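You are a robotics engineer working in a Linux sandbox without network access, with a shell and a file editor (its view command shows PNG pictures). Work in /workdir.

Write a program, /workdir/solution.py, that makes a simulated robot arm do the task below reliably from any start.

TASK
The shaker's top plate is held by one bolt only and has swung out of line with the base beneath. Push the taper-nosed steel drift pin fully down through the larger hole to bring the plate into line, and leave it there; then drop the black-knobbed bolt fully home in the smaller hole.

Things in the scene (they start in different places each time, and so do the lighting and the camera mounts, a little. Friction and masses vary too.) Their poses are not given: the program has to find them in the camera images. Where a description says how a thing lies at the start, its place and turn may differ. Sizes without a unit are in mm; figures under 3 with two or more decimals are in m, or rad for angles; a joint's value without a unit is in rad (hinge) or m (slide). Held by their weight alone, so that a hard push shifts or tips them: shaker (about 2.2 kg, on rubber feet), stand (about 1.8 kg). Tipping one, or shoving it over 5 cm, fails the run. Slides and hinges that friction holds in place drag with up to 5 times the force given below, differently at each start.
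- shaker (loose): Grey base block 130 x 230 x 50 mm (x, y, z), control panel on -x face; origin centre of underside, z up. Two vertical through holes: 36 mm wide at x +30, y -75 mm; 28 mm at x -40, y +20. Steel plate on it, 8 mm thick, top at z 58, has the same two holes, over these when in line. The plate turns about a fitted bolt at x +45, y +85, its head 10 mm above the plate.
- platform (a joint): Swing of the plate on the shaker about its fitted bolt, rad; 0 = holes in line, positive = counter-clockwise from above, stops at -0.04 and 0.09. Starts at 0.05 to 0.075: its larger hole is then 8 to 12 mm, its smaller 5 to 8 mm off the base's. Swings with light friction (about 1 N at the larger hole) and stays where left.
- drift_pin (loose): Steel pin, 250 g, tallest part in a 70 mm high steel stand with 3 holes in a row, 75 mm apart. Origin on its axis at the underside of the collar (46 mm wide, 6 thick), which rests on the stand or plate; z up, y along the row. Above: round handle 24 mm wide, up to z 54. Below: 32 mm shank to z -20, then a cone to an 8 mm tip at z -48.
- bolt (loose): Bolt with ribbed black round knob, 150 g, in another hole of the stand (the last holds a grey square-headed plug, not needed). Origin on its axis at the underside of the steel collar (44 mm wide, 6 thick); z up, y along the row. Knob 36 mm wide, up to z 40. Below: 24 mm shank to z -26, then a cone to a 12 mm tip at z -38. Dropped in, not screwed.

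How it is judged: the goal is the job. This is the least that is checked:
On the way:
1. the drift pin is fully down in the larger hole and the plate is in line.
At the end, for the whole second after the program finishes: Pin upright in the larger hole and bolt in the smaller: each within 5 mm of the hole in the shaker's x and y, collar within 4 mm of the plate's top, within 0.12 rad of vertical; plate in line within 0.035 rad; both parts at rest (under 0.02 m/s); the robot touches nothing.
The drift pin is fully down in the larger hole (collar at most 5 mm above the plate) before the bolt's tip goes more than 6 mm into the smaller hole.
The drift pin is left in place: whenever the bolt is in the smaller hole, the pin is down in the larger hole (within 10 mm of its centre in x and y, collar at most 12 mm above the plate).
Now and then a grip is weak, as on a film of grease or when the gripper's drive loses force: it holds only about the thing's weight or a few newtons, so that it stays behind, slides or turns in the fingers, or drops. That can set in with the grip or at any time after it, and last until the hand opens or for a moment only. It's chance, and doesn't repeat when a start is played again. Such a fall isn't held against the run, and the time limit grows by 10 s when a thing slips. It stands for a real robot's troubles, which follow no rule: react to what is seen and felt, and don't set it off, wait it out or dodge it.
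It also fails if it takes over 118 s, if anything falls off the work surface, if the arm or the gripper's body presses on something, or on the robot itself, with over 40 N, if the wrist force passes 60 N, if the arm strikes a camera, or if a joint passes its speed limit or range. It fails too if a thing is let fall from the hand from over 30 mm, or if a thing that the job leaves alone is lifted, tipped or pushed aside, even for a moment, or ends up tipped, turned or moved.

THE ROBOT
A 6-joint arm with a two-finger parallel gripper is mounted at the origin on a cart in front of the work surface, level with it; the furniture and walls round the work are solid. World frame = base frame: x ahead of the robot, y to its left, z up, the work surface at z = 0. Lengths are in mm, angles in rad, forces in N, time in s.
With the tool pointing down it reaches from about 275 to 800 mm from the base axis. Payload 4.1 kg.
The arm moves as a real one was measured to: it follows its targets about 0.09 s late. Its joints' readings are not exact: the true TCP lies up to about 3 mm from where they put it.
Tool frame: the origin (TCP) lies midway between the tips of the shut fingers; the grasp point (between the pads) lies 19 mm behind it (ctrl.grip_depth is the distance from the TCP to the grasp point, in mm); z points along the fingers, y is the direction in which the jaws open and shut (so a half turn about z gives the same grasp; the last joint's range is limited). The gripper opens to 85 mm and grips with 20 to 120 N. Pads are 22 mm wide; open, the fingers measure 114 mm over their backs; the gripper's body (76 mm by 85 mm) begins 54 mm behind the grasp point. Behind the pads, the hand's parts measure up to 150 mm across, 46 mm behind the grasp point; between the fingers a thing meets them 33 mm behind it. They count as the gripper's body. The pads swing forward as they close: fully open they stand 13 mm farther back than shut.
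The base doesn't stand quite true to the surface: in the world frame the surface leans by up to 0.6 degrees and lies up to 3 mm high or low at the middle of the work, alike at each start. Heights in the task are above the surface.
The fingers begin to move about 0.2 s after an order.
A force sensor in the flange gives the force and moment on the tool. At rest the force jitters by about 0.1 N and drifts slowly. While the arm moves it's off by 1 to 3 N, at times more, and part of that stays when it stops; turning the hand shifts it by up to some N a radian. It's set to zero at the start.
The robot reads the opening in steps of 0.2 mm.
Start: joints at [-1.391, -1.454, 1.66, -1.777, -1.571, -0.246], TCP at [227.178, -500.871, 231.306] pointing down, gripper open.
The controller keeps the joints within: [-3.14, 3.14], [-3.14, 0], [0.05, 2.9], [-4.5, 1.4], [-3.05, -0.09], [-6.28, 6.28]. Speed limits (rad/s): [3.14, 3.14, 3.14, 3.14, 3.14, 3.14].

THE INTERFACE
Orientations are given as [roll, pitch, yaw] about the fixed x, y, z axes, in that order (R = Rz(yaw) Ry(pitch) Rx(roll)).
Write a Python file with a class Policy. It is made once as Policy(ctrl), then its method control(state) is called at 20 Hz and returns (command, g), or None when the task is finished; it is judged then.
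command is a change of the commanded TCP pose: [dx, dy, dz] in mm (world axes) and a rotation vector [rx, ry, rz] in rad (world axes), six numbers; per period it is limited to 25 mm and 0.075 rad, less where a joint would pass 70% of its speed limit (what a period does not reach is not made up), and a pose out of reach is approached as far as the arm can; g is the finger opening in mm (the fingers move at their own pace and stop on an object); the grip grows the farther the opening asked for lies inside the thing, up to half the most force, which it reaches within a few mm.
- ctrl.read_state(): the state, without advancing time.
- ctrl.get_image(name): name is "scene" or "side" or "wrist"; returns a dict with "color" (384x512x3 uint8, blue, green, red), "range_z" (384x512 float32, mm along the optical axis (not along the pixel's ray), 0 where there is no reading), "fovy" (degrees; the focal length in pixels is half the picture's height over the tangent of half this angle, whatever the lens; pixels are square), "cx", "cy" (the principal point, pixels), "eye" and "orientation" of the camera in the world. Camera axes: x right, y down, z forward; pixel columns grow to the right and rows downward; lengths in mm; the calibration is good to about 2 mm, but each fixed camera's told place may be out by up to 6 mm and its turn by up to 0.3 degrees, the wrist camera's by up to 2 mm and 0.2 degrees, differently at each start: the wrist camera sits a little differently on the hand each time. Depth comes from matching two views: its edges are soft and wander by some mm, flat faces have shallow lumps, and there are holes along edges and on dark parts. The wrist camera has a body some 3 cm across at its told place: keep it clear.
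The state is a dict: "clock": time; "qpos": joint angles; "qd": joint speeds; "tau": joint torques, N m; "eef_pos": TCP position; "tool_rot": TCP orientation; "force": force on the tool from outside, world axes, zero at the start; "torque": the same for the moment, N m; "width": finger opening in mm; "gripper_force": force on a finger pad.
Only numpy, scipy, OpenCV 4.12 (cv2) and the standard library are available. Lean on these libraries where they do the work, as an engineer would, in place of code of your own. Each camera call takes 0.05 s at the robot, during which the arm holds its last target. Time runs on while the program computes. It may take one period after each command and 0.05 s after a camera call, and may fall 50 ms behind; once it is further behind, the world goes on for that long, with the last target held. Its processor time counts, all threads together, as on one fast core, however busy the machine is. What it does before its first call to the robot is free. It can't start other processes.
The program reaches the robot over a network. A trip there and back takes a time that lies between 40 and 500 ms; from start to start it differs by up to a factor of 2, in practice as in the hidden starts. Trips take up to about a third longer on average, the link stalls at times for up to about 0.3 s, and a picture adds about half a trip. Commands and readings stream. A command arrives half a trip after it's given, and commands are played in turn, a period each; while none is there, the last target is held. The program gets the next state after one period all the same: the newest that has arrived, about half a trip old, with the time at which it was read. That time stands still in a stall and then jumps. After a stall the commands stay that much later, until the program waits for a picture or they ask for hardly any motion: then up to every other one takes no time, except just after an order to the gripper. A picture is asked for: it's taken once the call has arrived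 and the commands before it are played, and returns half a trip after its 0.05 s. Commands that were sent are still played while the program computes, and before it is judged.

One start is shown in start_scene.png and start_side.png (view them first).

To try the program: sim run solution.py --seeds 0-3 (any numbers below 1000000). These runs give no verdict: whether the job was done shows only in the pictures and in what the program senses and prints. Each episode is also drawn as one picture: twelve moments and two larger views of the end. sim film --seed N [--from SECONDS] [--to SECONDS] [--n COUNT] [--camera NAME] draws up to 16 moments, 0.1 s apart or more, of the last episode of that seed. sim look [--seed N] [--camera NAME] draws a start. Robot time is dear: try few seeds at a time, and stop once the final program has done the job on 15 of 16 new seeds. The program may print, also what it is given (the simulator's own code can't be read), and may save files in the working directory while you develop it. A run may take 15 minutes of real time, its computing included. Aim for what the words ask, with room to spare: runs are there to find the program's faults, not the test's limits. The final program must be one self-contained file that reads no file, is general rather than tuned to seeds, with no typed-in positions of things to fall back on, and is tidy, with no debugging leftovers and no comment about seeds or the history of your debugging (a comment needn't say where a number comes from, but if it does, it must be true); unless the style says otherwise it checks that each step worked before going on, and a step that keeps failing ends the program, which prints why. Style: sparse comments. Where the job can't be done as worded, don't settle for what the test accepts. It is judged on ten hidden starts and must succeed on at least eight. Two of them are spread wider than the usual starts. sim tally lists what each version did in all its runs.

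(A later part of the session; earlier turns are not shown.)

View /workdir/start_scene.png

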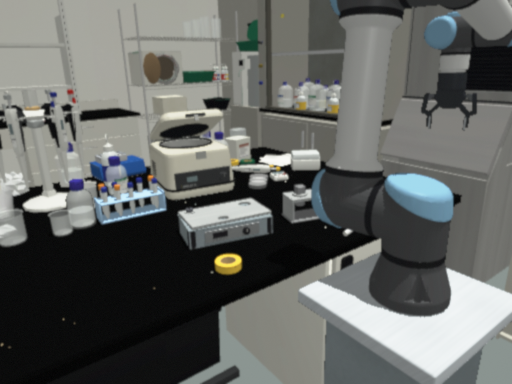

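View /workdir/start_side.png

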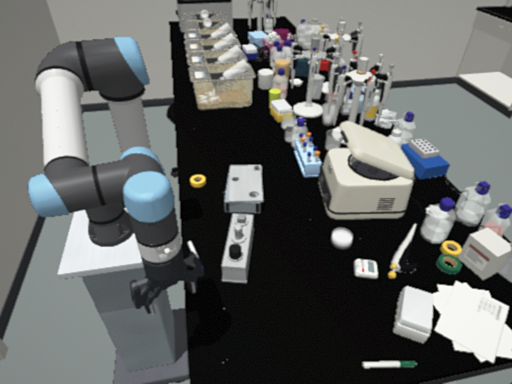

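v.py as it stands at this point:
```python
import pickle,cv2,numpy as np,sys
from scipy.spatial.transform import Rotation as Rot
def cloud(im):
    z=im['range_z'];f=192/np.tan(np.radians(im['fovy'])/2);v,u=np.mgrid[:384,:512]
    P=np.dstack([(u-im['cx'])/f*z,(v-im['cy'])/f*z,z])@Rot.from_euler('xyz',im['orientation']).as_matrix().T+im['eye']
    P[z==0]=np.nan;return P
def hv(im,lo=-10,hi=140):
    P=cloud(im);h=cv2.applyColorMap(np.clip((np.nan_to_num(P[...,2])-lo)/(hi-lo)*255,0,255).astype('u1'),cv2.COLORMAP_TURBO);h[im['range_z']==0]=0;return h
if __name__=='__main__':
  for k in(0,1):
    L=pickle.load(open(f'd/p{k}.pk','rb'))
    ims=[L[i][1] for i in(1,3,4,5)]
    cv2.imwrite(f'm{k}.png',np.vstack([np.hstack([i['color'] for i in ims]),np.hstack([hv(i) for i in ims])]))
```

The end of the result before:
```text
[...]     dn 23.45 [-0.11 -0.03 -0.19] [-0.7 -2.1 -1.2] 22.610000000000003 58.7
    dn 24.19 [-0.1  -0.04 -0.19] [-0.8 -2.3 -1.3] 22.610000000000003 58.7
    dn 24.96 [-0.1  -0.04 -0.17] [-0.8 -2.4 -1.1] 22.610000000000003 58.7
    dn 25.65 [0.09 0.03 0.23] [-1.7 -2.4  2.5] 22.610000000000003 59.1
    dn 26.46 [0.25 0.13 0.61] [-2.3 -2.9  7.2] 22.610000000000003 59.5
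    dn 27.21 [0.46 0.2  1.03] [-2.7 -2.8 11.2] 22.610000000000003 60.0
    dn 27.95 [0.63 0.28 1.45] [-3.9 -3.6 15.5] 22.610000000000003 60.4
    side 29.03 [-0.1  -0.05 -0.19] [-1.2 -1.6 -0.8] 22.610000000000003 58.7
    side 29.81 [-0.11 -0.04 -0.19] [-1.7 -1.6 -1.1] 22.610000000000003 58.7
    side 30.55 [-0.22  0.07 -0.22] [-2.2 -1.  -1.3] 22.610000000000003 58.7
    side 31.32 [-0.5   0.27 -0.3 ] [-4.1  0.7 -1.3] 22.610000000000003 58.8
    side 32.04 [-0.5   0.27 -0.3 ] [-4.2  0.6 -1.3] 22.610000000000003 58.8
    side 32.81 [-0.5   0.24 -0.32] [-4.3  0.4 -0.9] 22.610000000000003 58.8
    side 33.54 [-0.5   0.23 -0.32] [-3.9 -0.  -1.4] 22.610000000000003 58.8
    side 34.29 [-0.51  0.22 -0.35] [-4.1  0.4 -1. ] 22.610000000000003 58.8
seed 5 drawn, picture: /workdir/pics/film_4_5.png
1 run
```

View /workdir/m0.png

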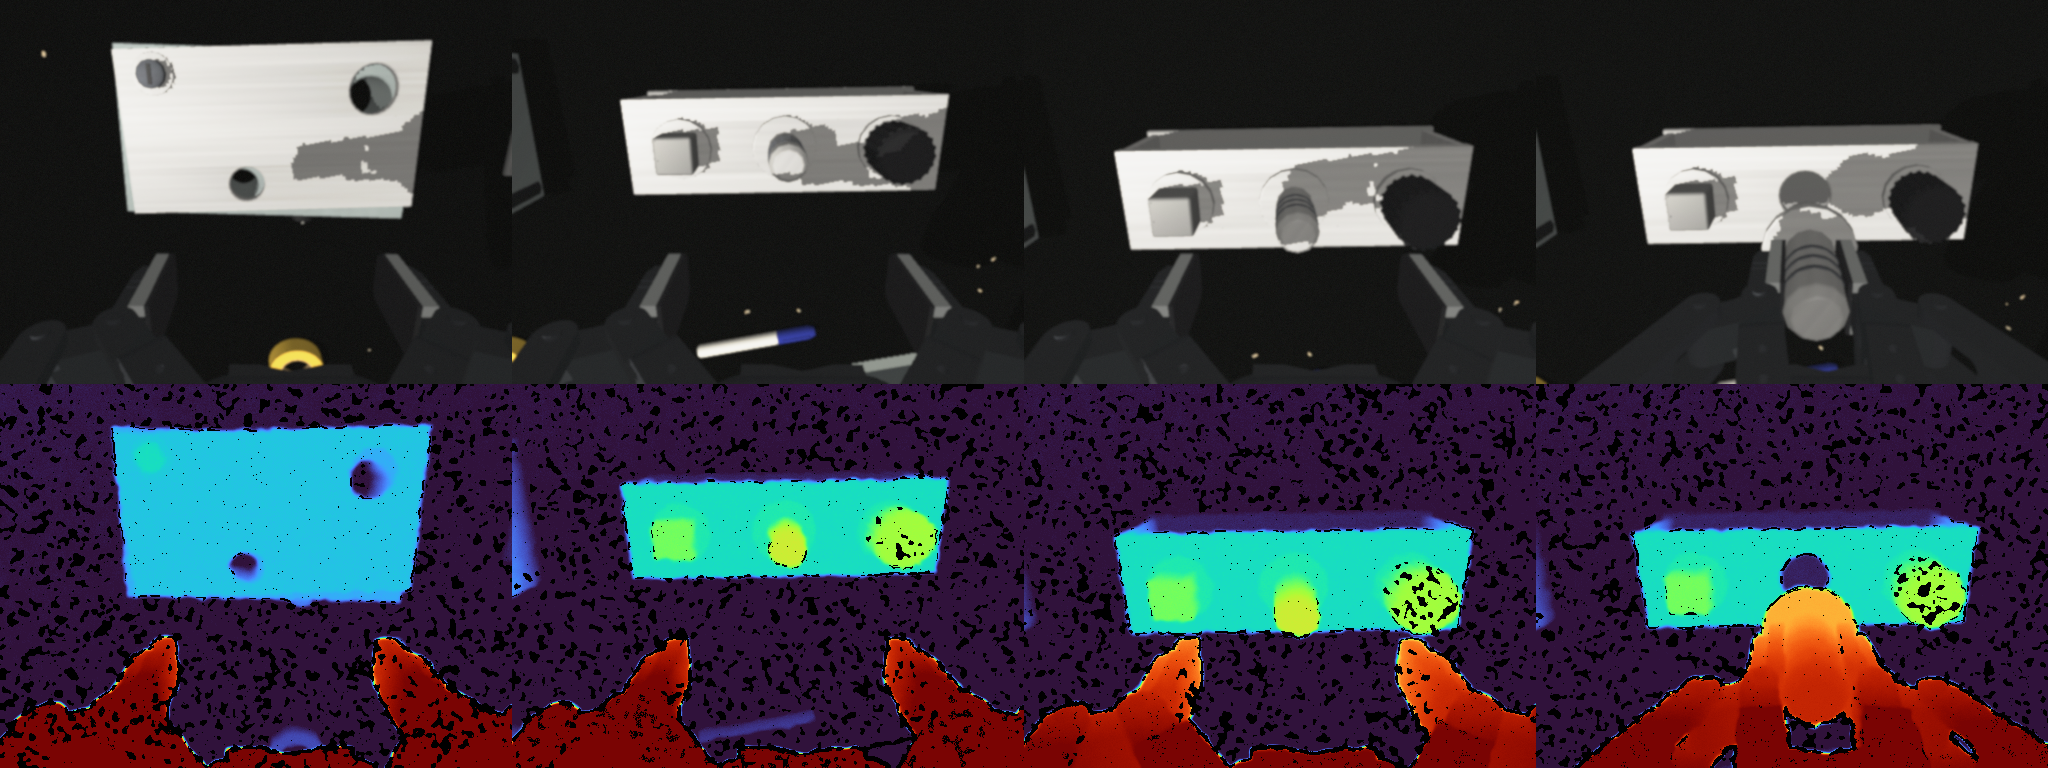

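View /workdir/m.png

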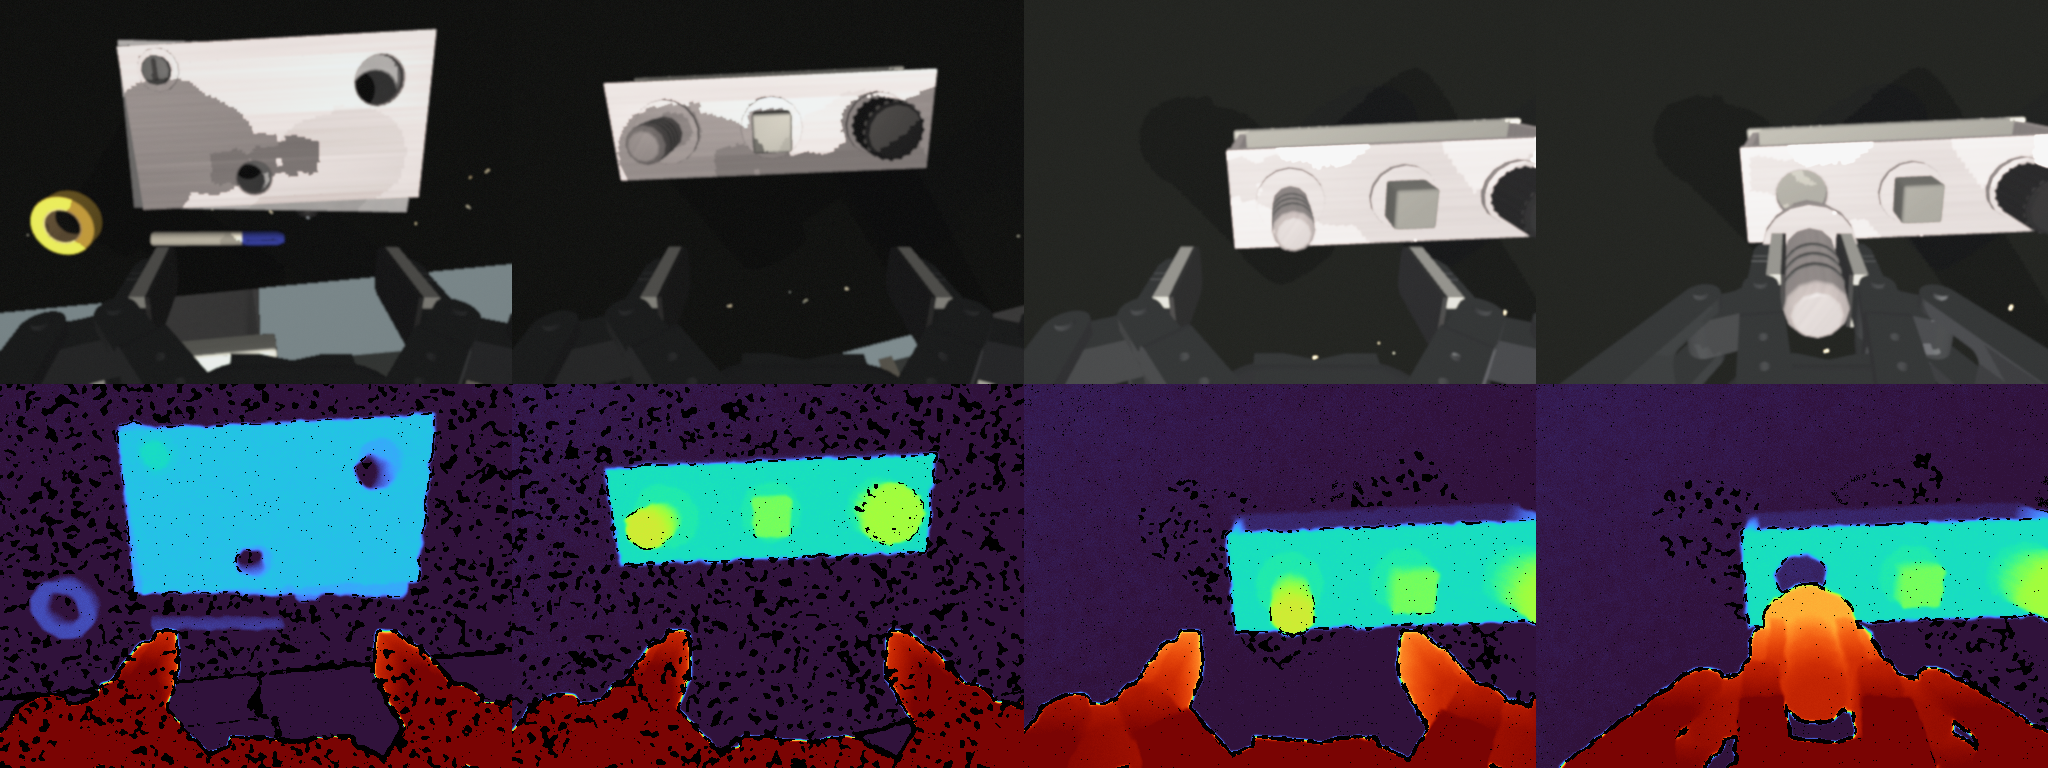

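```bash
cd /workdir; cat > t2.py <<'E'
from v import *
DH=[(162.5,0,np.pi/2),(0,-425,0),(0,-392.2,0),(133.3,0,np.pi/2),(99.7,0,-np.pi/2),(99.6,0,0)]
def fk(q):
    T=np.diag([-1.,-1,1,1])
    for t,(d,a,al) in zip(q,DH):
        c,s,ca,sa=np.cos(t),np.sin(t),np.cos(al),np.sin(al)
        T=T@np.array([[c,-s*ca,s*sa,a*c],[s,c*ca,-c*sa,a*s],[0,sa,ca,d],[0,0,0,1]])
    return T
np.set_printoptions(precision=3,suppress=True)
for f in(0,2,3):
  for n,im,st in pickle.load(open(f'd/p{f}.pk','rb'))[1:5]:
    T=fk(st['qpos']);R=Rot.from_euler('xyz',st['tool_rot']).as_matrix()
    print(n,T[:3,:3].T@(st['eef_pos']-T[:3,3]),Rot.from_matrix(T[:3,:3].T@R).as_rotvec(),R.T@(im['eye']-st['eef_pos']))
L=pickle.load(open('d/p2.pk','rb'));M=pickle.load(open('d/p3.pk','rb'))
cv2.imwrite('m.png',np.vstack([np.hstack([cv2.resize(K[1][1]['color'][20:240,90:450],None,fx=2.6,fy=2.6,interpolation=cv2.INTER_CUBIC),cv2.resize(K[6][1]['color'][150:370,150:410],None,fx=2.6,fy=2.6,interpolation=cv2.INTER_CUBIC)]) for K in(L,M)]))
E
python3 t2.py
```

View /workdir/m.png

```text
side [ -0.654  -0.272 173.259] [ 0.    -0.    -1.571] [ 459.045  161.906 -688.21 ]
wrist [ -0.654  -0.272 173.259] [-0.    -0.    -1.571] [  79.177   -9.626 -141.573]
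wrist [ -0.403  -0.581 173.295] [-0.     0.    -1.571] [  79.185   -9.631 -141.583]
wrist [ -0.607  -0.363 173.316] [-0.     0.    -1.571] [  79.187   -9.632 -141.576]
shaker [ -0.706   0.064 173.238] [ 0.    -0.    -1.571] [  79.15    -9.635 -141.564]
stand [ -0.602  -0.375 173.232] [-0.    -0.    -1.571] [  79.173   -9.608 -141.595]
pre [ -0.606  -0.37  173.219] [ 0.    -0.    -1.571] [  79.15    -9.633 -141.392]
around [ -0.6    -0.385 173.189] [ 0.    -0.    -1.571] [  79.18    -9.628 -141.561]
shaker [ -0.493  -0.51  173.235] [ 0.     0.    -1.571] [  79.173   -9.657 -141.594]
stand [ -0.633   0.318 173.235] [ 0.    -0.    -1.571] [  79.157   -9.648 -141.556]
pre [ -0.612   0.357 173.233] [ 0.     0.    -1.571] [  79.171   -9.615 -141.523]
around [ -0.62    0.348 173.205] [ 0.    -0.    -1.571] [  79.188   -9.621 -141.555]
```

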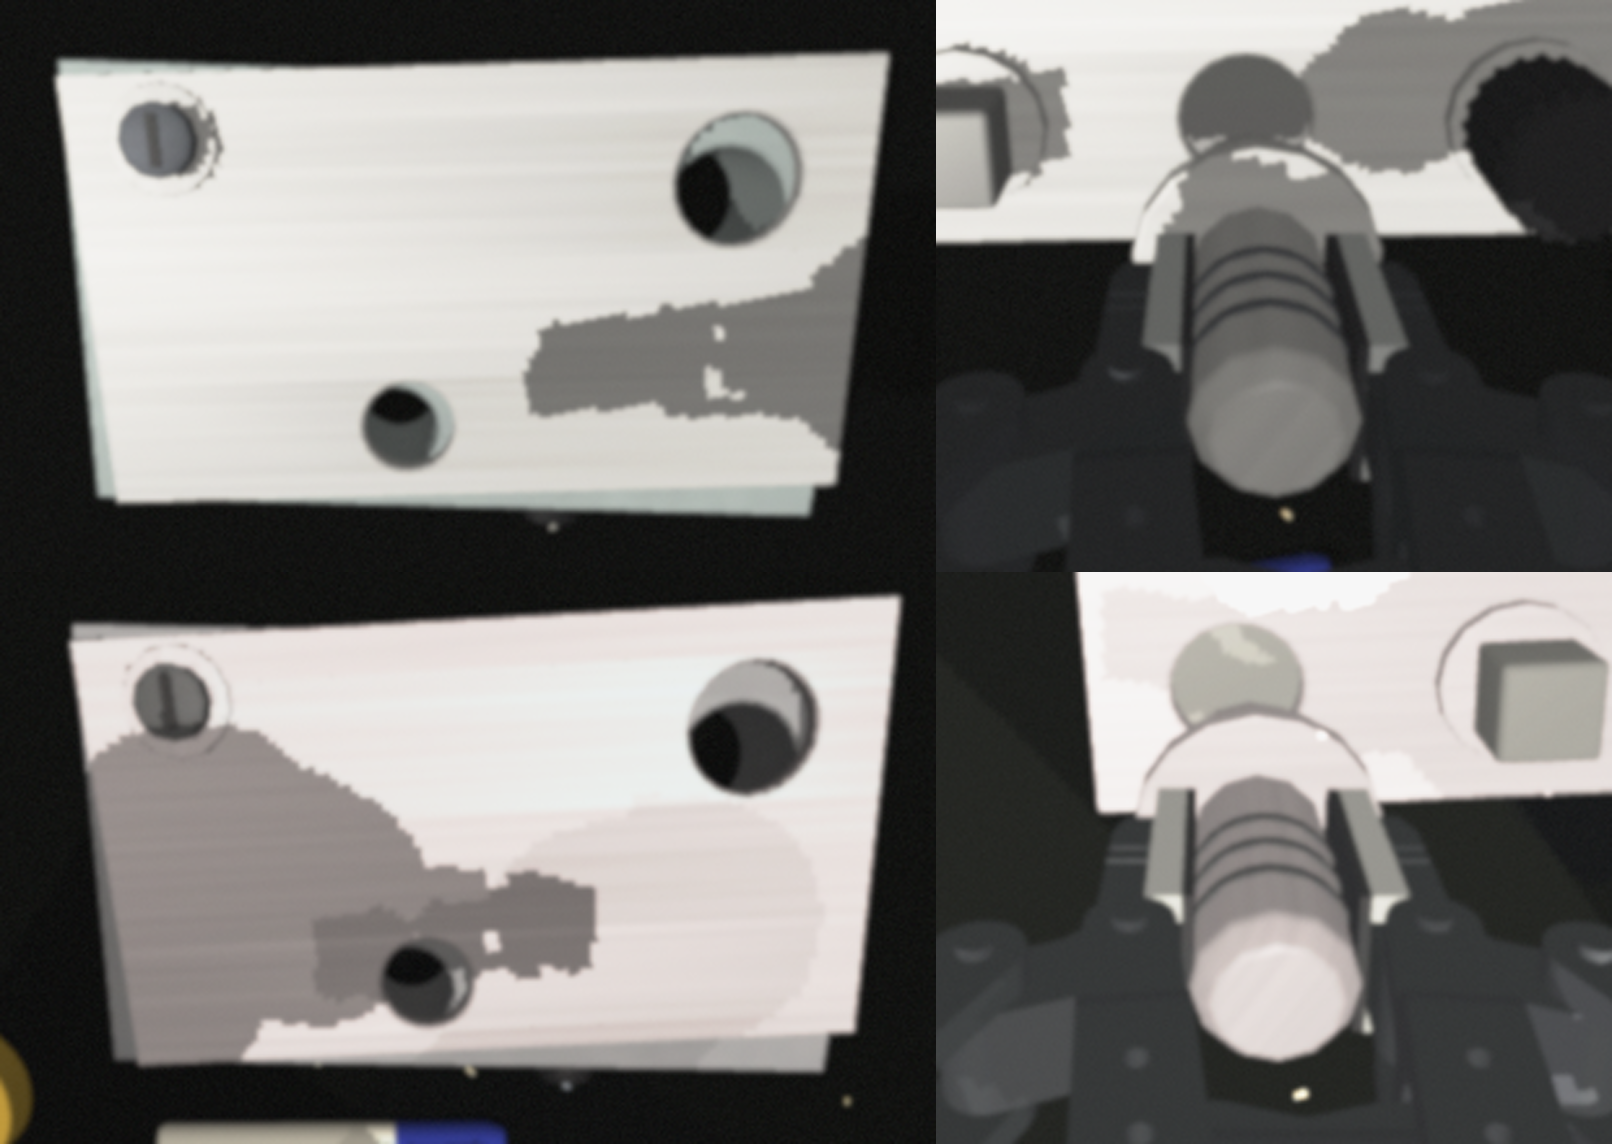

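```bash
cd /workdir; cat > a_perc.py <<'E'
"""Line up the shaker's plate with the drift pin, then seat the bolt.

Lengths are in mm. A pose is a 4x4 matrix; a part's z axis runs from its tip to its head.
"""
from collections import namedtuple

import cv2
import numpy as np
from scipy.ndimage import map_coordinates
from scipy.optimize import least_squares
from scipy.spatial.transform import Rotation

cv2.setNumThreads(1)

UP = np.array([0.0, 0.0, 1.0])
SHAKER_HALF = np.array([65.0, 115.0])
BASE_TOP, PLATE_TOP = 50.0, 58.0
PIVOT = np.array([45.0, 85.0, 0.0])
STAND_HALF = np.array([33.0, 112.0])
STAND_TOP = 70.0
REACH = 800.0


class Failure(Exception):
    pass


# ---------------------------------------------------------------- geometry

def norm(v):
    return np.linalg.norm(v, axis=-1)


def unit(v):
    return v / norm(v)


def pose(p=(0, 0, 0), R=None):
    T = np.eye(4)
    T[:3, 3] = p
    if R is not None:
        T[:3, :3] = R
    return T


def turn(x=0.0, y=0.0, z=0.0):
    return pose(R=cv2.Rodrigues(np.array([x, y, z], float))[0])


def euler_pose(p, angles):
    return pose(p, Rotation.from_euler("xyz", angles).as_matrix())


def pointing_down(p, yaw):
    return euler_pose(p, [np.pi, 0, yaw])


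def axis_pose(origin, axis):
    return pose(origin, Rotation.align_vectors([axis], [UP])[0].as_matrix())


def raised(T, height):
    return pose(height * UP) @ T


def apply(T, points):
    return points @ T[:3, :3].T + T[:3, 3]


def local(T, points):
    return (points - T[:3, 3]) @ T[:3, :3]


def rotation_between(A, B):
    return Rotation.from_matrix(B[:3, :3] @ A[:3, :3].T).as_rotvec()


def angle(a, b):
    return np.arccos(np.clip(a @ b, -1, 1))


def yaw_of(T):
    return np.arctan2(T[1, 0], T[0, 0])


def box_distance(points, half):
    d = np.abs(points) - half
    return norm(np.maximum(d, 0)) + np.minimum(d.max(axis=-1), 0)


def thin(points, count):
    return points[np.linspace(0, len(points) - 1, min(count, len(points))).astype(int)]


def voxels(points, size):
    cell = np.floor(points / size).astype(np.int64)
    return points[np.unique(cell @ [1 << 40, 1 << 20, 1], return_index=True)[1]]


def fit_plane(points):
    """Coefficients of z = a x + b y + c, outliers dropped."""
    A = np.c_[points[:, :2], np.ones(len(points))]
    error = points[:, 2] - np.median(points[:, 2])
    for band in (6, 3, 2):
        keep = np.abs(error) < band
        plane = np.linalg.lstsq(A[keep], points[keep, 2], rcond=None)[0]
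        error = points[:, 2] - A @ plane
    return plane


# ---------------------------------------------------------------- perception

class View:
    def __init__(self, image):
        self.camera = euler_pose(image["eye"], image["orientation"])
        self.eye = self.camera[:3, 3]
        self.depth = image["range_z"]
        self.gray = cv2.cvtColor(image["color"], cv2.COLOR_BGR2GRAY).astype(np.float32)
        self.focal = self.depth.shape[0] / 2 / np.tan(np.radians(image["fovy"]) / 2)
        self.centre = np.array([image["cx"], image["cy"]])
        v, u = np.nonzero(self.depth)
        rays = np.c_[(np.c_[u, v] - self.centre) / self.focal, np.ones(len(u))]
        self.points = apply(self.camera, rays * self.depth[v, u, None])
        self.shade = self.gray[v, u]

    def project(self, points):
        c = local(self.camera, points)
        return c[..., :2] / c[..., 2:] * self.focal + self.centre

    def sample(self, picture, points, order):
        uv = self.project(points)
        return map_coordinates(picture, [uv[..., 1], uv[..., 0]], order=order, cval=np.nan)

    def gap(self, points):
        """How far behind the points the seen surface lies; NaN where there is no reading."""
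        seen = self.sample(self.depth, points, 0)
        return np.where(seen > 0, seen - local(self.camera, points)[..., 2], np.nan)


def find_block(points, half, heights, avoid=None):
    """Rough pose of a free-standing block within reach, by template matching on a height map."""
    cell, corner, shape = 5.0, np.array([100.0, -REACH]), (170, 320)
    index = np.floor((points[:, :2] - corner) / cell).astype(int)
    keep = (index >= 0).all(1) & (index < shape).all(1) & (points[:, 2] > -30)
    height = np.full(shape, -99.0)
    np.maximum.at(height, tuple(index[keep].T), points[keep, 2])
    height = np.where(height > -99, height, cv2.dilate(height, np.ones((3, 3))))
    known = (height > -99).astype(np.float32)
    top = np.where((height > heights[0]) & (height < heights[1]), 1, -known)
    free = np.where(height > 40, -1, known)
    xy = (np.dstack(np.indices(shape)) + 0.5) * cell + corner
    allowed = norm(xy) < REACH
    if avoid is not None:
        allowed &= box_distance((xy - avoid[:2, 3]) @ avoid[:2, :2], SHAKER_HALF) > 15
    window = (np.dstack(np.indices((65, 65))) - 32) * cell
    best_score, best = 0.55, None
    for yaw in np.radians(np.arange(-90, 90, 6)):
        d = box_distance(window @ turn(z=yaw)[:2, :2], half)
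        body, ring = np.float32(d < 0), np.float32((d > 8) & (d < 25))
        score = cv2.filter2D(top, -1, body / body.sum()) + cv2.filter2D(free, -1, ring / ring.sum()) / 2
        i = np.unravel_index(np.where(allowed, score, 0).argmax(), shape)
        if score[i] > best_score:
            best_score, best = score[i], pose([*xy[i], 0]) @ turn(z=yaw)
    return best


def find_top(view, rough, half, height):
    """Pose of a block from the outline of its flat top, up to a half turn, or None."""
    p = local(rough, view.points)
    p = p[(box_distance(p[:, :2], half) < 35) & (np.abs(p[:, 2] - height) < 12)]
    if len(p) < 2000:
        return None
    plane = fit_plane(thin(p, 3000))
    p = p[np.abs(p[:, 2] - p[:, :2] @ plane[:2] - plane[2]) < 2.5]
    index = np.round(p[:, :2] / 2).astype(int) + 100
    mask = np.zeros((200, 200), np.uint8)
    mask[index[:, 1], index[:, 0]] = 1
    mask = cv2.morphologyEx(mask, cv2.MORPH_CLOSE, np.ones((2, 2)), anchor=(0, 0))
    mask = cv2.morphologyEx(mask, cv2.MORPH_OPEN, np.ones((3, 3)))
    _, labels, stats, _ = cv2.connectedComponentsWithStats(mask)
    if len(stats) < 2:
        return None
    largest = labels[index[:, 1], index[:, 0]] == 1 + stats[1:, cv2.CC_STAT_AREA].argmax()
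    centre, size, degrees = cv2.minAreaRect(p[largest, :2].astype(np.float32))
    if np.abs(np.sort(size) - 2 * half).max() > 18:
        return None
    yaw = np.radians(degrees) + (np.pi / 2 if size[0] > size[1] else 0)
    yaw = (yaw + np.pi / 2) % np.pi - np.pi / 2
    top = axis_pose([*centre, plane @ [*centre, 1]], unit(np.r_[-plane[:2], 1]))
    return rough @ top @ turn(z=yaw) @ pose(-height * UP)


class Part:
    """A solid of revolution, given by its (radius, z) outline from head to tip."""

    def __init__(self, name, outline, hole, hole_radius, grip_height):
        self.name, self.outline = name, np.array(outline, float)
        self.hole, self.hole_radius = np.array([*hole, PLATE_TOP]), hole_radius
        self.grip_height = grip_height
        self.top, self.nose = self.outline[0, 1], -self.outline[-1, 1]
        self.width = 2 * self.outline[2, 0]
        self.steps = np.diff(self.outline, axis=0)
        self.facing = np.c_[-self.steps[:, 1], self.steps[:, 0]] / norm(self.steps)[:, None]
        surface, normals = [], []
        for start, step, (nr, nz) in zip(self.outline, self.steps, self.facing):
            count = int(np.ceil(norm(step) / 4))
            for r, z in start + np.outer((np.arange(count) + 0.5) / count, step):
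                for t in np.linspace(0, 2 * np.pi, int(1.5 * r) + 2, endpoint=False):
                    surface.append([r * np.cos(t), r * np.sin(t), z])
                    normals.append([nr * np.cos(t), nr * np.sin(t), nz])
        self.surface, self.normals = np.array(surface), np.array(normals)

    def distance(self, T, points):
        p = local(T, points)
        d = np.c_[norm(p[:, :2]), p[:, 2]][:, None] - self.outline[:-1]
        along = np.clip((d * self.steps).sum(-1) / (self.steps ** 2).sum(-1), 0, 1)
        return norm(d - along[..., None] * self.steps).min(axis=1)

    def fit(self, T, points, bands=(10, 4), count=400):
        points = points[norm(points - T[:3, 3]) < 85]
        for band in bands:
            near = thin(points, 8 * count)
            near = thin(near[self.distance(T, near) < band], count)
            if len(near) < 30:
                break

            def moved(x):
                return T @ pose(x[:3]) @ turn(x[3] / 40, x[4] / 40)

            T = moved(least_squares(lambda x: self.distance(moved(x), near), np.zeros(5),
                                    loss="cauchy", f_scale=band / 5, max_nfev=10, ftol=1e-3).x)
        return T

    def support(self, T, view):
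        """Share of the near side that the depth confirms, less twice the share seen through."""
        points = apply(T, self.surface)
        rays = view.eye - points
        facing = (self.normals @ T[:3, :3].T * rays).sum(1) > 0.3 * norm(rays)
        gap = view.gap(points[facing])
        return np.mean(np.abs(gap) < 3.5) - 2 * np.mean(gap > 8)

    def best_fit(self, guesses, points, view):
        fits = [self.fit(T, points, (16, 6), 120) for T in guesses]
        T = self.fit(max(fits, key=lambda T: self.support(T, view)), points, (4, 3))
        return T, self.support(T, view)


PIN = Part("drift pin", [(0, 54), (9, 54), (12, 51), (12, 6), (23, 6), (23, 0), (16, 0),
                         (16, -20), (4, -48), (0, -48)], (30, -75), 18, 31)
BOLT = Part("bolt", [(0, 40), (16, 40), (18, 38), (18, 6), (22, 6), (22, 0), (12, 0),
                     (12, -26), (6, -38), (0, -38)], (-40, 20), 14, 29)


class Shaker(namedtuple("Shaker", "base swing")):
    @property
    def plate(self):
        return self.base @ pose(PIVOT) @ turn(z=self.swing) @ pose(-PIVOT)

    def shifted(self, x):
        return Shaker(self.base @ pose([x[0], x[1], 0]) @ turn(z=x[2] / 100), self.swing + x[3] / 100)


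def shaker_edges():
    """Points, normals towards the darker side, and kinds: 0 base, 1 plate, 2 hole in the plate."""
    rows = []
    for kind, z in enumerate((BASE_TOP, PLATE_TOP)):
        for n in np.array([[1, 0], [-1, 0], [0, 1], [0, -1]]):
            along = np.abs(n[::-1])
            for s in np.arange(4 - SHAKER_HALF @ along, SHAKER_HALF @ along - 3, 3):
                rows.append([*(n * SHAKER_HALF + s * along), z, *n, 0, kind])
    for part in (PIN, BOLT):
        for t in np.linspace(0, 2 * np.pi, 48, endpoint=False):
            n = np.array([np.cos(t), np.sin(t), 0])
            rows.append([*(part.hole + part.hole_radius * n), *-n, 2])
    rows = np.array(rows)
    return rows[:, :3], rows[:, 3:6], rows[:, 6]


EDGE_POINTS, EDGE_NORMALS, EDGE_KINDS = shaker_edges()


def edges_in_world(shaker):
    on_base = (EDGE_KINDS == 0)[:, None]
    base, plate = shaker.base, shaker.plate
    return (np.where(on_base, apply(base, EDGE_POINTS), apply(plate, EDGE_POINTS)),
            np.where(on_base, EDGE_NORMALS @ base[:3, :3].T, EDGE_NORMALS @ plate[:3, :3].T))


def visible_edges(view, shaker, points, normals):
    """Hole rims, and those outer edges that stand against the bench, where nothing hides them."""
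    def outside(T, z):
        eye, p = local(T, view.eye), local(T, points)
        hit = eye + (p - eye) * ((z - eye[2]) / (p[:, 2:] - eye[2]))
        return box_distance(hit[:, :2], SHAKER_HALF)

    outermost = np.where(EDGE_KINDS == 0, outside(shaker.plate, PLATE_TOP) > 2,
                         outside(shaker.base, BASE_TOP) > 0)
    side_hidden = ((view.eye - points) * normals).sum(1) < 0
    gaps = view.gap(points[:, None] + normals[:, None] * np.array([-5, -2, 0, 3])[:, None])
    clear = ~(gaps < -5).any(1) & (np.abs(gaps[:, 0]) < 8)
    return clear & ((EDGE_KINDS == 2) | (outermost & side_hidden))


def refine_shaker(view, shaker, spans, swing_weight):
    """Fit the shaker's edges to the colour picture. Returns it and the count of matched edge points."""
    p = local(shaker.plate, thin(view.points, 20000))
    p = p[(box_distance(p[:, :2], SHAKER_HALF) < -8) & (np.abs(p[:, 2] - PLATE_TOP) < 6)]
    if len(p) < 200:
        return shaker, 0
    shaker = Shaker(raised(shaker.base, np.median(p[:, 2]) - PLATE_TOP), shaker.swing)
    for span in spans:
        points, normals = edges_in_world(shaker)
        offsets = np.arange(-span - 1, span + 1.01, 0.2)
        profile = view.sample(view.gray, points[:, None] + normals[:, None] * offsets[:, None], 1)
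        drop = profile[:, :-10] - profile[:, 10:]
        peak = (drop[:, 1:-1] >= drop[:, :-2]) & (drop[:, 1:-1] >= drop[:, 2:]) & (drop[:, 1:-1] > 12)
        contrast = drop[:, 1:-1] / (profile[:, 11:-1] + 10)
        merit = np.where((EDGE_KINDS == 2)[:, None], 1 / (1 + np.abs(offsets[6:-6])), contrast)
        use = peak.any(1) & visible_edges(view, shaker, points, normals)
        if span > 4:
            use &= EDGE_KINDS < 2
        if use.sum() < 20:
            return shaker, 0
        found = (points + normals * offsets[6:-6][np.where(peak, merit, 0).argmax(1), None])[use]

        def error(x):
            misses = ((edges_in_world(shaker.shifted(x))[0][use] - found) * normals[use]).sum(1)
            return np.r_[misses, 0.2 * x[:3], swing_weight * x[3]]

        result = least_squares(error, np.zeros(4), loss="soft_l1", f_scale=0.4, max_nfev=15)
        shaker = shaker.shifted(result.x)
    return shaker, int((np.abs(result.fun[:-4]) < 0.8).sum())


def find_shaker(view, rough):
    plate = find_top(view, rough, SHAKER_HALF, PLATE_TOP)
    if plate is None:
        return None

    def hole_depth(T):
        spots = [part.hole + [x, y, 0] for part in (PIN, BOLT) for x in (-6, 0, 6) for y in (-6, 0, 6)]
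        return np.nan_to_num(view.gap(apply(T, np.array(spots))), nan=5).clip(0, 20).sum()

    plate = max((plate, plate @ turn(z=np.pi)), key=hole_depth)
    swing = 0.06
    guess = Shaker(Shaker(plate, -swing).plate, swing)
    shaker, matched = refine_shaker(view, guess, (9, 5, 2.5, 1.5), 0.1)
    return shaker if matched > 100 else None


def find_in_stand(view, stand, part):
    """The part's pose if one of the heads above the stand is its own, else None."""
    p = local(stand, view.points) - STAND_TOP * UP
    for slot in (-75, 0, 75):
        head = (norm(p[:, :2] - [0, slot]) < 28) & (p[:, 2] > 15) & (p[:, 2] < 70)
        if head.sum() < 150:
            continue
        top = np.percentile(p[head, 2], 90)
        head &= p[:, 2] > top - 4
        if abs(top - part.top) < 6 and (part is PIN or np.median(view.shade[head]) < 85):
            seat = stand @ pose([*p[head, :2].mean(0), STAND_TOP])
            return part.fit(seat, view.points[p[:, 2] > 3])
    return None

E
cat > t3.py <<'E'
from a_perc import *
import pickle,time
np.set_printoptions(precision=3,suppress=True)
out=[]
for f in(2,3):
    L=pickle.load(open(f'd/p{f}.pk','rb'));t=time.time()
    v=View(L[0][1]);print('view',time.time()-t);sh=find_block(v.points,SHAKER_HALF,(46,72));sd=find_block(v.points,STAND_HALF,(60,135),sh);print(time.time()-t)
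    v=View(L[1][1]);t=time.time();S=find_shaker(v,sh);print(S.base[:3,2:].T,S.swing,time.time()-t,refine_shaker(v,S,(1.5,),.1)[1])
    P,N=edges_in_world(S);vis=visible_edges(v,S,P,N);im=cv2.resize(L[1][1]['color'],None,fx=3,fy=3,interpolation=cv2.INTER_CUBIC)
    for q,k in zip(v.project(P),vis): cv2.circle(im,tuple(int(a) for a in q*3+1.5),1,(0,0,255) if k else(255,0,0),-1)
    out.append(im[50:720,280:1380])
    v=View(L[2][1]);St=find_top(v,sd,STAND_HALF,STAND_TOP);print('stand',None if St is None else St[:3,2:].T)
    if St is None: St=sd
    for i in(2,3):
      v=View(L[i][1])
      for part in(PIN,BOLT):
        t=time.time();T=find_in_stand(v,St,part)
        if T is not None: print(i,part.name,local(St,T[:3,3]),T[:3,3],T[:3,2],part.support(T,v),time.time()-t)
    for i in(4,5,6):
        v=View(L[i][1]);st=L[i][2];tool=euler_pose(st['eef_pos'],st['tool_rot']);p=local(tool,v.points)
        keep=((abs(p[:,1])<9)|(p[:,0]>14))&(p[:,2]<16)&(p[:,2]>-50)
        T=PIN.fit(tool@pose([0,0,13])@turn(np.pi),v.points[keep]);H=np.linalg.inv(tool)@T;print(i,H[:3,3],H[:3,2],T[:3,3],PIN.support(T,v))
cv2.imwrite('m.png',np.hstack(out))
E
python3 t3.py
```

View /workdir/m.png

```text
view 0.019624948501586914
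0.5500781536102295
[[ -0.01   -0.003   1.   ]
 [600.402 147.422   0.936]] 0.04581341490735574 0.07457661628723145 130
stand [[  -0.009    0.001    1.   ]
 [ 521.352 -190.102   -0.093]]
2 drift pin [ 0.474  0.845 69.95 ] [ 521.326 -189.301   69.859] [-0.014  0.002  1.   ] 0.5352112676056338 0.0442652702331543
2 bolt [  0.944 -74.594  69.905] [ 507.194 -263.406   69.749] [-0.009 -0.     1.   ] 0.6545454545454545 0.03390145301818848
3 drift pin [-0.029  0.927 69.98 ] [ 520.849 -189.123   69.884] [-0.011  0.001  1.   ] 0.6914285714285714 0.041131019592285156
3 bolt [  0.483 -74.32   70.003] [ 506.793 -263.047   69.843] [0.001 0.001 1.   ] 0.6421568627450981 0.03724265098571777
4 [-0.607  0.678 12.506] [-0.024  0.004 -1.   ] [ 521.639 -189.998   70.012] 0.7136752136752137
5 [-0.459 -0.805 12.83 ] [-0.03   0.008 -1.   ] [ 522.211 -188.634   69.928] 0.6468085106382978
6 [-1.422 -0.799 12.671] [-0.006  0.003 -1.   ] [ 521.001 -188.284  144.56 ] 0.5764192139737991
view 0.016259193420410156
0.5485398769378662
[[  -0.011   -0.001    1.   ]
 [ 413.261 -175.903   -0.245]] 0.05417905998635851 0.05833148956298828 155
stand [[ -0.01   -0.003   1.   ]
 [522.015 285.658   0.523]]
2 drift pin [ 0.399 75.492 69.662] [542.769 357.804  70.639] [-0.007  0.005  1.   ] 0.5974025974025974 0.0470280647277832
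2 bolt [  2.01  -73.952  69.882] [502.638 213.841  69.973] [-0.007 -0.017  1.   ] 0.7166666666666667 0.036947011947631836
3 drift pin [ 0.889 75.75  69.547] [543.312 357.916  70.53 ] [-0.024 -0.007  1.   ] 0.6440677966101696 0.05017852783203125
3 bolt [  1.911 -73.547  69.366] [502.661 214.259  69.459] [ 0.001 -0.026  1.   ] 0.475 0.045374155044555664
4 [-0.207 -2.089 12.908] [-0.022  0.006 -1.   ] [543.458 357.69   70.54 ] 0.722943722943723
5 [-0.186 -0.709 13.205] [-0.024  0.005 -1.   ] [543.156 356.408  70.453] 0.6508620689655172
6 [-0.859 -0.63  13.095] [-0.006  0.002 -1.   ] [542.302 356.466 145.164] 0.5442477876106195
```

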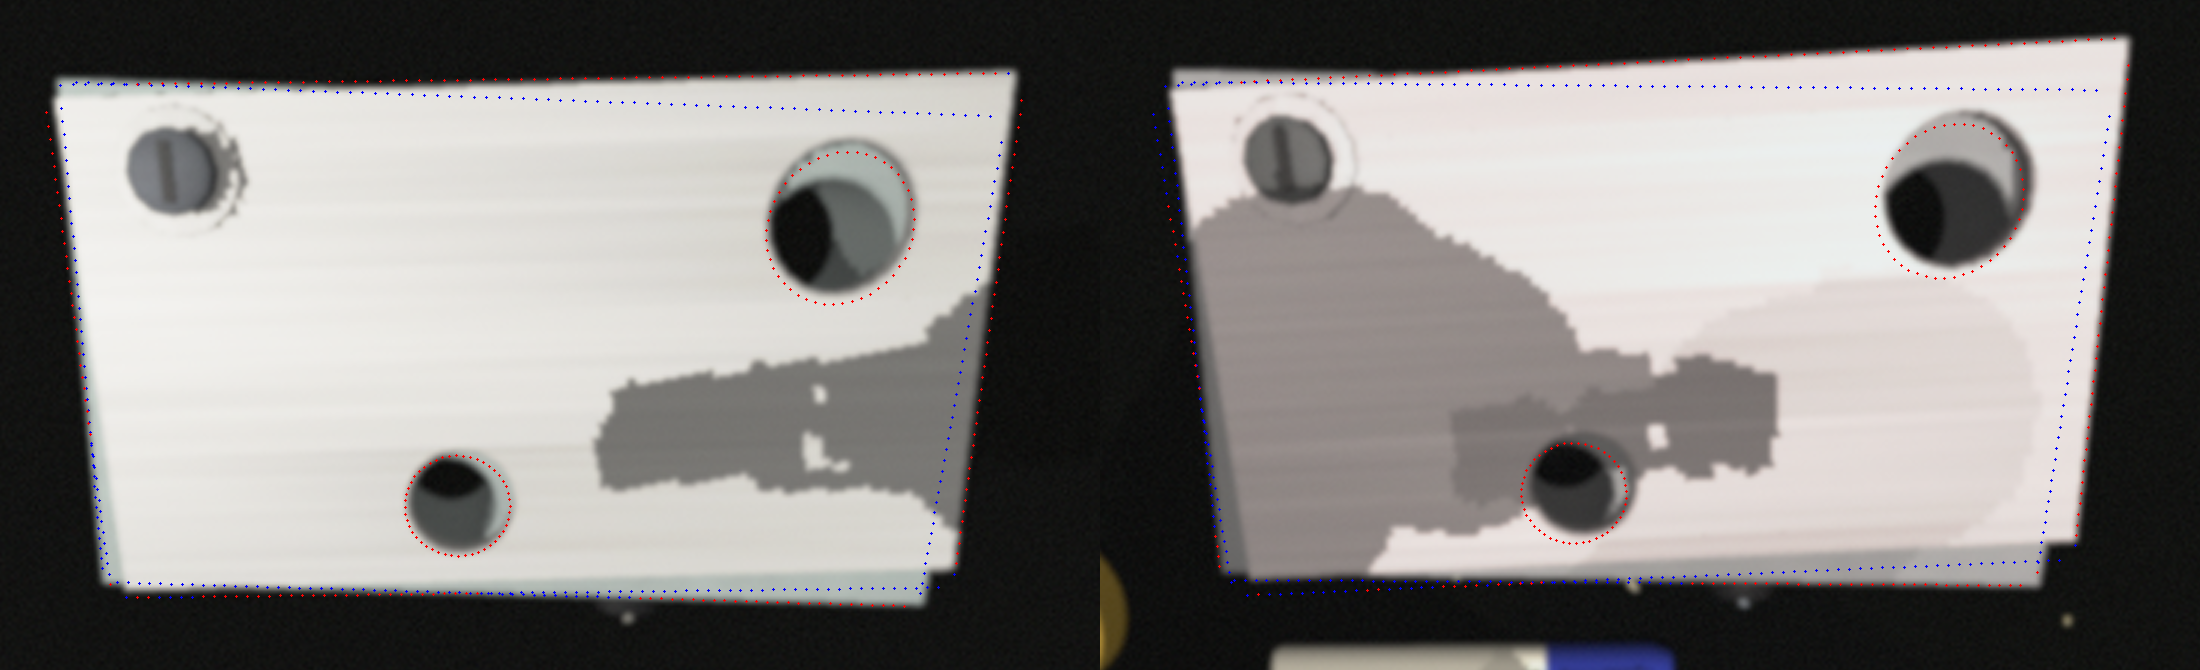

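```bash
cd /workdir; cat > t4.py <<'E'
from a_perc import *
import pickle,time
np.set_printoptions(precision=2,suppress=True)
for f in(2,3):
    L=pickle.load(open(f'd/p{f}.pk','rb'))
    v=View(L[0][1]);sh=find_block(v.points,SHAKER_HALF,(46,72))
    v=View(L[1][1]);S=find_shaker(v,sh)
    def prof(T,p,d,z):
        s=np.arange(-9,9,.1);P=apply(T,np.array([*p,z])+np.outer(s,[*d,0]));g=v.sample(v.gray,P,3);dr=g[:-6]-g[6:];s=s[3:-3]
        return [(round(float(np.dot(p,d)+s[i]),1),int(dr[i])) for i in range(1,len(dr)-1) if dr[i]>dr[i-1] and dr[i]>=dr[i+1] and dr[i]>6]
    for y in(-100,-60,-30,0): print('plate x at y',y,prof(S.plate,(62,y),(1,0),58),prof(S.plate,(-62,y),(-1,0),58))
    for x in(-50,-20,20,50): print('plate y at x',x,prof(S.plate,(x,112),(0,1),58),prof(S.plate,(x,-112),(0,-1),58))
    for y in(-100,-60,0,90,105): print('base x at y',y,prof(S.base,(65,y),(1,0),50),prof(S.base,(-65,y),(-1,0),50))
    for x in(-55,-20,20,55): print('base y at x',x,prof(S.base,(x,115),(0,1),50),prof(S.base,(x,-115),(0,-1),50))
    for c,r in(((30,-75),18),((-40,20),14)):
        print(c,[prof(S.plate,np.array(c)-r*np.array(d),d,58) for d in((1,0),(-1,0),(0,1),(0,-1))])
    p=local(S.base,v.points);m=(abs(p[:,2])<8)&(box_distance(p[:,:2],SHAKER_HALF)>20);print('table',np.median(p[m,2]))
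E
python3 t4.py
```

```text
plate x at y -100 [(65.4, 51)] [(59.7, 10), (70.1, 35)]
plate x at y -60 [(64.9, 51)] [(60.2, 9), (68.6, 37)]
plate x at y -30 [(64.5, 53)] [(60.7, 10), (67.2, 34)]
plate x at y 0 [(64.1, 57)] [(61.2, 10), (66.1, 37)]
plate y at x -50 [(111.4, 11), (116.8, 39)] [(114.7, 43)]
plate y at x -20 [(111.9, 9), (115.6, 43)] [(113.9, 24)]
plate y at x 20 [(113.6, 50)] [(113.5, 50)]
plate y at x 50 [(112.9, 63)] [(113.0, 47)]
base x at y -100 [] [(65.1, 35)]
base x at y -60 [(72.3, 51)] [(56.9, 9), (65.2, 32)]
base x at y 0 [(68.6, 55)] [(60.7, 9), (65.5, 33)]
base x at y 90 [(62.9, 18), (66.0, 52)] [(66.5, 42)]
base x at y 105 [(62.0, 11), (65.9, 45)] [(67.2, 45)]
base y at x -55 [(109.8, 11), (115.3, 37)] [(116.4, 30)]
base y at x -20 [(111.8, 10), (115.6, 44)] [(121.4, 23)]
base y at x 20 [(115.7, 49)] [(111.7, 22), (118.9, 23)]
base y at x 55 [(116.4, 65)] [(116.9, 44)]
(30, -75) [[(14.9, 35)], [(-51.2, 24), (-41.8, 23)], [(-92.9, 26), (-88.1, 18)], [(57.7, 44)]]
(-40, 20) [[(-52.6, 26)], [(24.3, 17), (27.1, 33)], [(4.6, 11), (10.2, 20)], [(-32.9, 30)]]
table -0.5817308656777388
plate x at y -100 [(65.1, 58)] [(59.7, 14)]
plate x at y -60 [(64.8, 57)] [(59.6, 12), (69.7, 31)]
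plate x at y -30 [(64.8, 59)] [(59.7, 12), (67.8, 26)]
plate x at y 0 [(64.8, 63)] [(60.0, 10), (66.0, 32)]
plate y at x -50 [(109.5, 9), (117.0, 22)] [(115.1, 50)]
plate y at x -20 [(109.9, 8), (115.0, 21)] [(115.0, 51)]
plate y at x 20 [(112.2, 24)] [(114.7, 53)]
plate y at x 50 [(110.4, 58), (120.4, 6)] [(114.5, 57)]
base x at y -100 [] [(65.7, 31)]
base x at y -60 [(73.3, 58)] [(65.0, 30)]
base x at y 0 [(70.1, 60)] [(58.5, 11), (63.4, 8), (67.0, 24)]
base x at y 90 [(61.0, 8), (64.6, 20), (67.5, 40)] [(64.5, 28)]
base x at y 105 [(63.6, 29), (68.0, 44)] [(65.3, 22)]
base y at x -55 [(107.0, 9), (114.6, 22)] [(116.6, 32)]
base y at x -20 [(109.1, 10), (114.4, 22)] [(122.8, 45)]
base y at x 20 [(113.7, 22)] [(120.4, 53)]
base y at x 55 [(113.7, 55)] [(118.2, 58)]
(30, -75) [[(14.7, 45)], [(-50.9, 24), (-39.5, 30)], [(-94.4, 35), (-88.2, 20)], [(59.4, 53)]]
(-40, 20) [[(-50.9, 31)], [(23.4, 14), (26.3, 15)], [(3.5, 31), (9.3, 29)], [(-31.4, 12)]]
table -0.29013805805267767
```

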